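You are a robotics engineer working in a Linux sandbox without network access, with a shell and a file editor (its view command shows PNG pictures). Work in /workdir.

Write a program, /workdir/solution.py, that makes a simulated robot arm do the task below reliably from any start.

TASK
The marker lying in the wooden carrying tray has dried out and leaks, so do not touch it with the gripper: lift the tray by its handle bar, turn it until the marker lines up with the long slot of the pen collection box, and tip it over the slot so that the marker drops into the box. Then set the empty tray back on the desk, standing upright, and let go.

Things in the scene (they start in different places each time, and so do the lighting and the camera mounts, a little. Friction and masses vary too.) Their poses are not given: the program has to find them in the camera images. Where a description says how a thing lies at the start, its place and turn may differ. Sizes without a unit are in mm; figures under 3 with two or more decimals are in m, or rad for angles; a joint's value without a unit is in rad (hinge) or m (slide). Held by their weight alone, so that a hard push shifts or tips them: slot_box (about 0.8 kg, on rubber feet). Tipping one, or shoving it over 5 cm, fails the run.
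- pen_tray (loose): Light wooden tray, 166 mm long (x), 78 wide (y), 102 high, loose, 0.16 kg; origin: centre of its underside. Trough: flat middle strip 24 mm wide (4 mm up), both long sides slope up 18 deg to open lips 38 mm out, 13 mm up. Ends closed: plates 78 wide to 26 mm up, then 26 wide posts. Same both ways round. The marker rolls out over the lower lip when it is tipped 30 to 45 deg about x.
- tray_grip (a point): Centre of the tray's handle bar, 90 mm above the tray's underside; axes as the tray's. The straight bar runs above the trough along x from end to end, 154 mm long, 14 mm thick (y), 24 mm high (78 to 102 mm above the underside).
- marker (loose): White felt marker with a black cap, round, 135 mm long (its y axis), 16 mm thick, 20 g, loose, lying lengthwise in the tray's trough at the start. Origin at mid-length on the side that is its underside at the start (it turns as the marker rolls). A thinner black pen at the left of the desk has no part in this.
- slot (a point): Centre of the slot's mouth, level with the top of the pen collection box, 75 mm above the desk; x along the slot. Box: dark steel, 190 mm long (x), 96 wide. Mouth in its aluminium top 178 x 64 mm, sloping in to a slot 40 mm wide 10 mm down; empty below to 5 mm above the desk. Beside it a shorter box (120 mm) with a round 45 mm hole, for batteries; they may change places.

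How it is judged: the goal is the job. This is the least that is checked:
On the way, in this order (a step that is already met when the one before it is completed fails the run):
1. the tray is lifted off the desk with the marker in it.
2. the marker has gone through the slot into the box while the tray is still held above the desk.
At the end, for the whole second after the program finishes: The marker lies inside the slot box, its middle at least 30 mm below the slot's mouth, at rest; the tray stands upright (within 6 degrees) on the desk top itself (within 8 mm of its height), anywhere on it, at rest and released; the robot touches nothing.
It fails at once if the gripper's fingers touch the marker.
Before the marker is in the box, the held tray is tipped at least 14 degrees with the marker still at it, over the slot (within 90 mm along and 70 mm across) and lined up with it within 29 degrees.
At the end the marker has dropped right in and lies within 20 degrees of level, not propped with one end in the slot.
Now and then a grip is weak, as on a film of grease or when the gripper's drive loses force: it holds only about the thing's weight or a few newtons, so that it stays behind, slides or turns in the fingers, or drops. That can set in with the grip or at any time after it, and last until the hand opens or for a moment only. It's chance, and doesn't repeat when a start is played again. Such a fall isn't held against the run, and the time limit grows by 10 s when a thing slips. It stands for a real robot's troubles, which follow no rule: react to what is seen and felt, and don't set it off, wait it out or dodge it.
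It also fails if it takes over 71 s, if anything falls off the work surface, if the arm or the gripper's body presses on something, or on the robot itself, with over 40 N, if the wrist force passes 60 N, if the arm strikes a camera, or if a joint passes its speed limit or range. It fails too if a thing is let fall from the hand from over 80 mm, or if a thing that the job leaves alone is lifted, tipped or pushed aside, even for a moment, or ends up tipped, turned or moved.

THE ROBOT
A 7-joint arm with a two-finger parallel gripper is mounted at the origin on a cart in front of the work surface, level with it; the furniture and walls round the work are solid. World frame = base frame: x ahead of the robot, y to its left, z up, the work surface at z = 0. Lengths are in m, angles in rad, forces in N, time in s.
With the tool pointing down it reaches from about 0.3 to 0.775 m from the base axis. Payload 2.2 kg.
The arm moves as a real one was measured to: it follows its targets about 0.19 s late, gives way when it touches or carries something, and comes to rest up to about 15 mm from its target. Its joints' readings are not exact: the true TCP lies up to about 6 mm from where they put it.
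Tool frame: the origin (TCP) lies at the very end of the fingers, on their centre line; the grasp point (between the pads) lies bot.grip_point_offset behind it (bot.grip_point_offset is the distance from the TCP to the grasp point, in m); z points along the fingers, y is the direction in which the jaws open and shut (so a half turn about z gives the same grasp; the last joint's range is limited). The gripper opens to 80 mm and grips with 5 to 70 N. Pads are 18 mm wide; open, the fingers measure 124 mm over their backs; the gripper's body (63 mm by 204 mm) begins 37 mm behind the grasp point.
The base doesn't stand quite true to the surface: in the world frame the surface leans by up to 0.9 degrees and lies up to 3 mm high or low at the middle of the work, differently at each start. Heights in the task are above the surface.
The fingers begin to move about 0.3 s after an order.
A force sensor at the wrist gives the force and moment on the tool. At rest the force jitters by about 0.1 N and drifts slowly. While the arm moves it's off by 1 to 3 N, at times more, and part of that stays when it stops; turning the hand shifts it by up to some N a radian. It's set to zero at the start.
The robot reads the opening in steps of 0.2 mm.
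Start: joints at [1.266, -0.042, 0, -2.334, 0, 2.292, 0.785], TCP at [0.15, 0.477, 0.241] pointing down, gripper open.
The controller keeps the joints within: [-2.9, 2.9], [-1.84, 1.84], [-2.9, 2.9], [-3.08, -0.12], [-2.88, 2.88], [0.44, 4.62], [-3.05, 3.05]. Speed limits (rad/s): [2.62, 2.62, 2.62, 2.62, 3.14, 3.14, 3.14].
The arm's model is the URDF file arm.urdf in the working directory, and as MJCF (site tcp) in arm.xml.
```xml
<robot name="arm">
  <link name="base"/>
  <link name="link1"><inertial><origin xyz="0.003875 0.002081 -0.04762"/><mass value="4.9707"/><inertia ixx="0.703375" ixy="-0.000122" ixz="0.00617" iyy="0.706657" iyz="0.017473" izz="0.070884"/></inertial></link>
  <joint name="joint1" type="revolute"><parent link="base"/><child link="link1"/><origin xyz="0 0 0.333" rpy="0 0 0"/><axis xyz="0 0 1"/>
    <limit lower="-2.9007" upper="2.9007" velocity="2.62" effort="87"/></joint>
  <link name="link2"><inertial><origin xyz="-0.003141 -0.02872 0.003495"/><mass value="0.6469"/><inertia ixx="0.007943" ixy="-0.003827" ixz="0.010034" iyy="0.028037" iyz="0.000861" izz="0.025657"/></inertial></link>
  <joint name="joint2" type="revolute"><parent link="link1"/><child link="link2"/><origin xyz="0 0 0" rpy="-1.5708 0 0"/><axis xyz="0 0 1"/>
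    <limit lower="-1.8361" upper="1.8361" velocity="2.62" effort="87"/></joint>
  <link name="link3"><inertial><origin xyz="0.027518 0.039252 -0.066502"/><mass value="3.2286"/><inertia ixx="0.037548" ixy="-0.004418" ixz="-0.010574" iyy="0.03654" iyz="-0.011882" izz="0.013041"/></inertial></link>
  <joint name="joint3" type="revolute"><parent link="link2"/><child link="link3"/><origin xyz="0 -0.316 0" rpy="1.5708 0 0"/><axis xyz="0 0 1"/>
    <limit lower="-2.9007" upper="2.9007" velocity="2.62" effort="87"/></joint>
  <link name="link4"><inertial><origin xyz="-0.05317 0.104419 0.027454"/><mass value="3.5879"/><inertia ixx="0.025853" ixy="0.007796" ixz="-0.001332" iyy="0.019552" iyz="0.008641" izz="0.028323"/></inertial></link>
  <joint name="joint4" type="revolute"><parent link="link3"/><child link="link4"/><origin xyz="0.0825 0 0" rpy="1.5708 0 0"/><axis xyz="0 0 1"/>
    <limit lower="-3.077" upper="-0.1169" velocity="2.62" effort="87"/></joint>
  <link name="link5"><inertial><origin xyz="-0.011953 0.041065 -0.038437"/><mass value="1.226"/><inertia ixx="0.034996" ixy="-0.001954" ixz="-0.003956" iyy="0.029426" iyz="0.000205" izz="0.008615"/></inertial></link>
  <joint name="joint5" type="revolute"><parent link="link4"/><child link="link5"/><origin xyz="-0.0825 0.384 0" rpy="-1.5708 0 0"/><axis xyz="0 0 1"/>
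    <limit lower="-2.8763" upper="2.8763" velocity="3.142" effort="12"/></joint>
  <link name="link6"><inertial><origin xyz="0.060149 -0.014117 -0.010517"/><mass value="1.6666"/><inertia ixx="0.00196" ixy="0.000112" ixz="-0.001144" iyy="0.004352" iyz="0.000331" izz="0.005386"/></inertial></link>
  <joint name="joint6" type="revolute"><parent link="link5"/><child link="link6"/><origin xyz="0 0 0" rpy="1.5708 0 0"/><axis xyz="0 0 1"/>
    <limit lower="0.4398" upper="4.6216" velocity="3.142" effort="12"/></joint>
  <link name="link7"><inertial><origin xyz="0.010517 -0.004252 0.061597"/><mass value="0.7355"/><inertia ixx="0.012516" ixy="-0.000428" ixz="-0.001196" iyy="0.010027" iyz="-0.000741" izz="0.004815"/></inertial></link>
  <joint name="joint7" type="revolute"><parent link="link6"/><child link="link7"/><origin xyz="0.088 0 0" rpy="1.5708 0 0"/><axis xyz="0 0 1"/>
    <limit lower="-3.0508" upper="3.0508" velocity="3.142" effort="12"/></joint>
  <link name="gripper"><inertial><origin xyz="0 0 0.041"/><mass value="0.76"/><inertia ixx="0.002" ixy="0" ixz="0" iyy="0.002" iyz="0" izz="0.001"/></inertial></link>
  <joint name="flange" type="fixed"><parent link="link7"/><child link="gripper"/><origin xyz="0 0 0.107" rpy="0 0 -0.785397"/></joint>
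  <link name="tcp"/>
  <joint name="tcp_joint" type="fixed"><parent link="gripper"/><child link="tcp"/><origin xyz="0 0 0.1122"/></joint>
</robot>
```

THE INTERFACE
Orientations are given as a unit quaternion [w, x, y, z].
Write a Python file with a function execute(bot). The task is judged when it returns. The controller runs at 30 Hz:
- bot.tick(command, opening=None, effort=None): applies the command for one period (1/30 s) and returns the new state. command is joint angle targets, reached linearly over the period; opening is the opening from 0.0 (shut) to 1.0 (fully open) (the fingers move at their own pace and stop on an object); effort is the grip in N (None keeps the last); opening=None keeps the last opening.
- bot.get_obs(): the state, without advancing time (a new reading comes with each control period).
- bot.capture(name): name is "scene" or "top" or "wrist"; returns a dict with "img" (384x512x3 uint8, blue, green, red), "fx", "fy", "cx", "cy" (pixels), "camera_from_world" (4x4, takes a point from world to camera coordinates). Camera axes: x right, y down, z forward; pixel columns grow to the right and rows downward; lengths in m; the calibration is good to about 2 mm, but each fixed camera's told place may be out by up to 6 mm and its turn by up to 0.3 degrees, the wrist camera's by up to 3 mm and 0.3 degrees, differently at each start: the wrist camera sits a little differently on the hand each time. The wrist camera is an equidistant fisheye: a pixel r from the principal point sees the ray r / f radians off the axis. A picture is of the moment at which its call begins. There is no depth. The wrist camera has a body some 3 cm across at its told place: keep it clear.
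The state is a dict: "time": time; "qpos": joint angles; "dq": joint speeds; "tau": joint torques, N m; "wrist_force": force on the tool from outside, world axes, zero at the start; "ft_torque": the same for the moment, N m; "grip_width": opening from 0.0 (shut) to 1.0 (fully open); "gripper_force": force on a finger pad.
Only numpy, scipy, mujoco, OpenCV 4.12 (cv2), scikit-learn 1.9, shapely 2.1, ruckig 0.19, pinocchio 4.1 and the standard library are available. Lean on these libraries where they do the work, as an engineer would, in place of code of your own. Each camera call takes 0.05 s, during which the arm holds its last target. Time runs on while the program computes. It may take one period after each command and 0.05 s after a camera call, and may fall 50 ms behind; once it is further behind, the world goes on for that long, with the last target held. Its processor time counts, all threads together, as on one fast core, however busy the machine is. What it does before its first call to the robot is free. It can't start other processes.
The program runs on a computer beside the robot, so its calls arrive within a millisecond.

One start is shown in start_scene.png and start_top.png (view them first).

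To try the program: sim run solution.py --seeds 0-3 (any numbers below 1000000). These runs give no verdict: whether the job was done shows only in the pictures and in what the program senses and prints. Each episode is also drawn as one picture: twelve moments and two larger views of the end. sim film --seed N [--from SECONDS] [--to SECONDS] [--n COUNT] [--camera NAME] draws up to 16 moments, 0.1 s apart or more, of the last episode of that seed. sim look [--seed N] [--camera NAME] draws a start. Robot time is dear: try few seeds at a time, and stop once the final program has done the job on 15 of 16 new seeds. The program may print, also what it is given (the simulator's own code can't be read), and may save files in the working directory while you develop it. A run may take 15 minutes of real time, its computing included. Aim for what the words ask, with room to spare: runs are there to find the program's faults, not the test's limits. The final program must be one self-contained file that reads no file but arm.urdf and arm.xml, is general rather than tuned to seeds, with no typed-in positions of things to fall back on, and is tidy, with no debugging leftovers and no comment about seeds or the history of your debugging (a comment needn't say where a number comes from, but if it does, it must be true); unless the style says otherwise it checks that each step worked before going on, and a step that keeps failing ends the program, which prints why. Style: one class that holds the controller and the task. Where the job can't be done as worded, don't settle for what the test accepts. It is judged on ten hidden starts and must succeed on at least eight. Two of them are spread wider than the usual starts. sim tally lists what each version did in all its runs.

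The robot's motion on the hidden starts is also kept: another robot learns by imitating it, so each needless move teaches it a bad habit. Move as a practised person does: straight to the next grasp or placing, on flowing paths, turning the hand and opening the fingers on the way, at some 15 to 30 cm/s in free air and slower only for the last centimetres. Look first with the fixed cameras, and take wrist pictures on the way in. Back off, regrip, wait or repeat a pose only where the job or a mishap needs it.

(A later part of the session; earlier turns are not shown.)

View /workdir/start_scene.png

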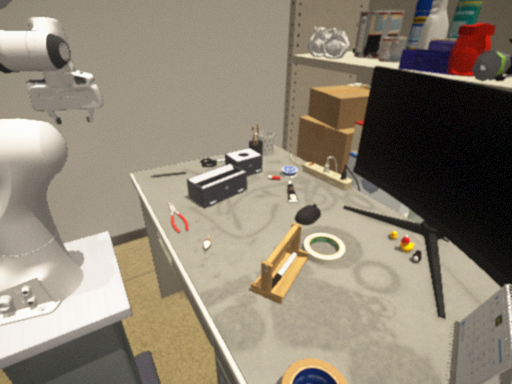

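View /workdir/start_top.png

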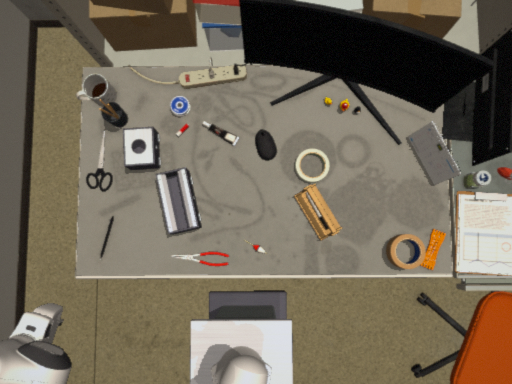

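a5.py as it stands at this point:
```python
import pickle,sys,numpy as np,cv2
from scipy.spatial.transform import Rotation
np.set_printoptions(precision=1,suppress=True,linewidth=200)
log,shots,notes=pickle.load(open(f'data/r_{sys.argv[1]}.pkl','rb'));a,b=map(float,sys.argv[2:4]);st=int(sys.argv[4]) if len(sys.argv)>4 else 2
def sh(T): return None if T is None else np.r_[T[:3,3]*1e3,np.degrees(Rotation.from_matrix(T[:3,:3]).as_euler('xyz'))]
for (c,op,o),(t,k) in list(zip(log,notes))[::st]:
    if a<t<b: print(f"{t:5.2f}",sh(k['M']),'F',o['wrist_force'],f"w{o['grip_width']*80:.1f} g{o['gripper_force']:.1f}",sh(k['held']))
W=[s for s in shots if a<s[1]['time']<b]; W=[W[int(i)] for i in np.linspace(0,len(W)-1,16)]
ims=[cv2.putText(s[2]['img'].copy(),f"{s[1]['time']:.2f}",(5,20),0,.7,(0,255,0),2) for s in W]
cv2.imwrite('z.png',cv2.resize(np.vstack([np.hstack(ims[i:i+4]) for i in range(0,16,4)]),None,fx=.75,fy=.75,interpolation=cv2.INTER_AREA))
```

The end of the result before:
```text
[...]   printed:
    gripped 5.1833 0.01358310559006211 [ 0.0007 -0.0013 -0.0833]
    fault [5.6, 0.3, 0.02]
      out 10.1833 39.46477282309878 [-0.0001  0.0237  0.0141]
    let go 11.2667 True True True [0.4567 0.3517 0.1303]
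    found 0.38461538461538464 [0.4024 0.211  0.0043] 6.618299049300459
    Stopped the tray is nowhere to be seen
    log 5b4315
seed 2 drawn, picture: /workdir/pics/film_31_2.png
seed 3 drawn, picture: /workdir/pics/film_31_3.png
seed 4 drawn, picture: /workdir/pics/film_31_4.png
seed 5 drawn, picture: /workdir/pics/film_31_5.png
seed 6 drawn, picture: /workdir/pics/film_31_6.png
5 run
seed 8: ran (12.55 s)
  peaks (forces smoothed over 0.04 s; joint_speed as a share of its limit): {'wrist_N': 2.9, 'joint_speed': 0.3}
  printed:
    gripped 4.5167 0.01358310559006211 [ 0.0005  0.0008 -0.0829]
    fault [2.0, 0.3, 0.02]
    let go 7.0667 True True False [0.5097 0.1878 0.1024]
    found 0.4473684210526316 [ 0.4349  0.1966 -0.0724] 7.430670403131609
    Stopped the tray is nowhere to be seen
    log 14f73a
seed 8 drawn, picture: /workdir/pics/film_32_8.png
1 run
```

```bash
cd /workdir; python3 - <<'E'
import pickle,cv2,numpy as np
R=[]
for h in('358012','5b4315','14f73a'):
    log,shots,notes=pickle.load(open(f'data/r_{h}.pkl','rb'))
    R.append(np.hstack([shots[i][2]['img'] for i in(-5,-4,-2,-1)]))
cv2.imwrite('z2.png',np.vstack(R))
E
python3 a5.py 9963d2 5 10.2 3 | cut -c1-140; cp z.png z3.png;  python3 a5.py 37895b 6.6 9 3| cut -c1-140
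```

View /workdir/z2.png

View /workdir/z3.png

```text
 5.03 [ 566.6 -304.2   76.7    0.1    0.    48.7] F [-0.  -0.5 -1.2] w13.6 g45.0 None
 5.23 [ 566.6 -304.2   76.7    0.1    0.    48.7] F [ 0.1 -0.3 -0.6] w13.6 g45.0 [  1.3  -0.  -82.7  -0.5   0.2   0.3]
 5.33 [ 566.9 -304.3   77.3    0.     0.    48.7] F [-0.1 -0.1 -3. ] w13.6 g45.0 [  1.3  -0.  -82.7  -0.5   0.2   0.3]
 5.43 [ 567.9 -304.6   82.6   -0.2   -0.    48.7] F [-0.3  0.3 -3. ] w13.6 g45.0 [  1.3  -0.  -82.7  -0.5   0.2   0.3]
 5.58 [ 569.  -304.9  105.8   -0.3   -0.1   48.8] F [-1.3  1.  -0.4] w17.8 g0.0 [  1.3  -0.  -82.7  -0.5   0.2   0.3]
 5.73 [ 568.6 -304.7  141.3   -0.2   -0.    48.9] F [ 0.8 -1.2  1.2] w19.9 g0.0 [  1.3  -0.  -82.7  -0.5   0.2   0.3]
 5.93 [ 567.3 -304.   153.4   -0.    -0.    48.9] F [-0.4 -1.3  1.1] w9.3 g0.0 [  1.3  -0.  -82.7  -0.5   0.2   0.3]
 6.03 [ 566.9 -303.8  139.2    0.     0.    48.9] F [-1.   0.5  2. ] w1.6 g0.0 None
 6.13 [ 566.7 -303.7  120.7    0.1    0.    48.9] F [-0.3 -0.5 -1.2] w0.4 g0.0 None
 6.23 [ 566.5 -303.6  108.4    0.2    0.    48.9] F [ 0.  -0.4 -1.6] w0.4 g0.0 None
 6.33 [ 566.1 -303.4  105.7    0.3    0.1   48.9] F [ 0.  -0.4 -0.6] w3.9 g0.0 None
 6.43 [ 566.2 -303.4  105.8    0.2    0.1   48.9] F [ 0.2 -0.6 -0.1] w12.8 g0.0 None
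 6.53 [ 566.2 -303.4  105.8    0.2    0.1   48.9] F [ 0.3 -0.6 -0.1] w22.7 g0.0 None
 6.63 [ 566.2 -303.4  105.8    0.2    0.1   48.9] F [-0.1 -0.5 -0.3] w32.6 g0.0 None
 6.73 [ 566.6 -303.7  107.3    0.1    0.    48.9] F [ 0.5 -0.1 -1.4] w42.6 g0.0 None
 6.83 [ 567.5 -304.1  114.1   -0.1   -0.    48.9] F [ 0.6 -0.3 -0.8] w49.1 g0.0 None
 6.93 [ 567.4 -304.1  127.9   -0.1   -0.    48.9] F [ 0.3 -0.1  0.1] w49.9 g0.0 None
 7.03 [ 566.8 -303.7  147.2   -0.1   -0.    48.9] F [-0.2  0.6 -0.4] w50.1 g0.0 None
 7.13 [ 566.7 -303.7  169.1   -0.    -0.    48.9] F [ 1.4 -0.1  0.4] w50.1 g0.0 None
 7.23 [ 566.9 -303.8  189.4    0.     0.    48.9] F [-0.2 -0.3  1.3] w50.1 g0.0 None
 7.33 [ 566.9 -303.8  204.4    0.     0.    48.9] F [-0.4  0.2  0.3] w50.1 g0.0 None
 7.43 [ 566.8 -303.7  212.6    0.1    0.    48.9] F [-0.  -0.7  1.1] w50.1 g0.0 None
 7.53 [ 566.7 -303.7  215.1    0.     0.    48.9] F [ 0.1 -0.5  0.7] w50.1 g0.0 None
 7.73 [ 567.1 -303.9  215.1    0.     0.    48.9] F [-0.3 -0.3 -0.3] w50.1 g0.0 None
 7.83 [ 570.9 -306.   213.5   -0.1   -0.    48.9] F [-0.5 -1.3  1. ] w50.1 g0.0 None
 7.98 [ 575.7 -308.8  199.     0.1    0.    48.9] F [-0.2 -0.1  2.3] w50.1 g0.0 None
 8.08 [ 576.1 -309.2  179.6    0.2    0.1   48.9] F [-0.4  0.3  1.7] w50.1 g0.0 None
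 8.18 [ 576.6 -309.7  154.9    0.1    0.    48.8] F [ 0.  -1.2  1.1] w50.1 g0.0 None
 8.28 [ 576.8 -309.8  128.8    0.     0.    48.8] F [-0.9 -0.2 -0.5] w50.1 g0.0 None
 8.38 [ 576.7 -309.7  106.     0.     0.    48.9] F [ 0.4 -0.2 -0.9] w50.1 g0.0 None
 8.48 [ 576.3 -309.5   89.8    0.     0.    48.9] F [ 0.7 -0.8 -1.2] w50.1 g0.0 None
 8.58 [ 576.  -309.4   81.3    0.     0.    48.9] F [ 0.  -0.5 -1.7] w50.1 g0.0 None
 8.68 [ 575.7 -309.2   78.7    0.1    0.    48.9] F [-0.1 -0.1 -0.5] w46.6 g0.0 None
 8.78 [ 575.7 -309.2   78.6    0.1    0.    48.9] F [-0.1 -0.2 -0.6] w37.7 g0.0 None
 8.88 [ 575.7 -309.2   78.7    0.1    0.    48.9] F [ 0.1 -0.4 -0.1] w27.8 g0.0 None
 8.98 [ 575.7 -309.3   78.6    0.1    0.    48.8] F [ 0.2 -0.3  0.2] w17.8 g0.0 None
 9.08 [ 575.6 -309.3   78.6    0.1    0.    48.8] F [0.2 0.1 0.3] w13.6 g45.0 [  0.    0.  -81.2   0.    0.    0. ]
 9.28 [ 575.6 -309.3   78.6    0.1    0.    48.8] F [-0.1 -0.1 -0.5] w13.8 g4.9 [  1.6  -0.  -84.6  -0.5   0.2   0.2]
 9.38 [ 576.2 -309.7   80.6   -0.1    0.    48.8] F [-0.8  0.1 -1.1] w14.0 g3.8 [  1.6  -0.  -84.6  -0.5   0.2   0.2]
 9.58 [ 574.3 -308.7   95.2   -0.2   -0.    48.8] F [ 1.3 -0.8 -1. ] w13.6 g45.0 [  1.3   0.4 -93.9  -0.6  -0.   -0.1]
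 9.73 [ 567.3 -305.1   95.3    0.2    0.1   48.8] F [-0.3 -0.2 -2.6] w13.6 g45.0 [  1.3   0.5 -95.2  -0.6  -0.1  -0.1]
 9.83 [ 567.2 -305.1   94.9    0.3    0.1   48.8] F [ 0.1 -0.2 -1.8] w13.6 g45.0 [  1.3   0.5 -95.2  -0.6  -0.1  -0.1]
 9.93 [ 567.  -305.3   94.7    0.3    0.2   48.8] F [-0.1 -0.5 -1.9] w13.6 g45.0 [  1.3   0.5 -95.2  -0.6  -0.1  -0.1]
10.03 [ 567.  -305.5   92.9    0.2    0.3   48.9] F [-0.2  0.3 -1. ] w13.6 g45.0 [  1.3   0.5 -95.2  -0.6  -0.1  -0.1]
10.13 [ 567.4 -305.7   91.3    0.1    0.3   48.9] F [-0.1 -0.3 -0.7] w13.6 g45.0 None
 6.73 [548.1   9.4 181.1   0.5  -0.2  -6.9] F [-0.   3.5 -2.7] w13.6 g45.0 [  1.   -0.4 -83.1  -0.7   0.5   0.5]
 6.83 [549.6  26.  180.1   0.5  -0.2  -4.9] F [ 1.1  2.2 -2.8] w13.6 g45.0 [  1.   -0.4 -83.1  -0.7   0.5   0.5]
 6.98 [550.   39.8 179.3   1.3  -0.3  -3.5] F [ 1.2  1.6 -1.7] w14.0 g1.2 [  1.   -0.4 -83.1  -0.7   0.5   0.5]
 7.08 [551.7  41.9 179.8   2.2  -0.7  -3.3] F [ 1.1  0.2 -1.4] w18.9 g0.9 [  1.   -0.4 -83.1  -0.7   0.5   0.5]
 7.28 [551.9  43.2 179.2   4.2  -0.8  -3.1] F [ 1.3 -0.6  0.3] w18.9 g0.0 [  1.   -0.4 -83.1  -0.7   0.5   0.5]
 7.43 [552.   49.5 179.    2.3  -0.9  -3.2] F [-0.3 -0.9  1.2] w12.6 g45.1 [  2.6  -3.9 -94.4  -2.   -0.   -0.5]
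 7.58 [554.9  67.3 178.8   1.   -0.7  -3.4] F [-0.6 -0.9 -2.2] w12.6 g45.0 [   2.9   -6.4 -104.8   -3.7    1.3   -0.3]
 7.73 [559.8  98.2 180.8   1.8  -0.3  -3.3] F [ 0.5  0.1 -2.5] w12.6 g44.9 [   3.2   -5.5 -105.8   -3.5    1.3   -0.3]
 7.83 [562.8 118.1 186.5   2.7  -0.5  -3.3] F [ 0.6  1.6 -2.8] w12.6 g44.9 [   3.2   -5.5 -105.8   -3.5    1.3   -0.3]
 7.93 [565.2 131.8 191.5   3.4  -1.   -3.5] F [ 0.3  2.9 -1.2] w12.6 g44.9 [   3.2   -5.5 -105.8   -3.5    1.3   -0.3]
 8.08 [566.4 139.1 184.2   3.5  -1.2  -3.7] F [ 0.1  0.8 -1.2] w12.6 g44.9 [   2.7   -5.3 -105.6   -3.4    1.5   -0.3]
 8.18 [566.8 138.8 168.2   3.5  -1.3  -3.8] F [ 0.4 -0.8 -1.5] w12.6 g44.9 [   2.7   -5.3 -105.6   -3.4    1.5   -0.3]
 8.33 [566.5 138.  135.7   3.4  -1.4  -3.9] F [ 0.1  1.9 -3.7] w12.6 g44.9 [   2.7   -5.5 -105.6   -3.5    1.5   -0.3]
 8.43 [566.3 137.7 118.4   3.4  -1.4  -3.9] F [-0.6  0.7 -3.6] w12.6 g44.9 [   2.7   -5.5 -105.6   -3.5    1.5   -0.3]
 8.58 [566.4 138.  105.    3.4  -1.5  -3.9] F [-0.2  0.1 -3.1] w12.6 g44.9 [   2.5   -5.5 -105.5   -3.5    1.6   -0.4]
 8.68 [567.  138.6 103.3   3.4  -1.7  -3.9] F [-0.8 -0.3  2.2] w12.6 g45.1 [   2.5   -5.5 -105.5   -3.5    1.6   -0.4]
 8.78 [567.2 138.7 103.2   3.5  -1.7  -3.9] F [-1.7  0.3  5.5] w12.6 g45.2 None
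 8.88 [567.2 138.7 103.1   3.5  -1.7  -3.9] F [-2.3 -0.   6.7] w12.6 g45.2 None
 8.98 [567.2 138.7 103.1   3.5  -1.7  -3.9] F [-2.1 -0.1  6.8] w12.6 g45.2 None
```

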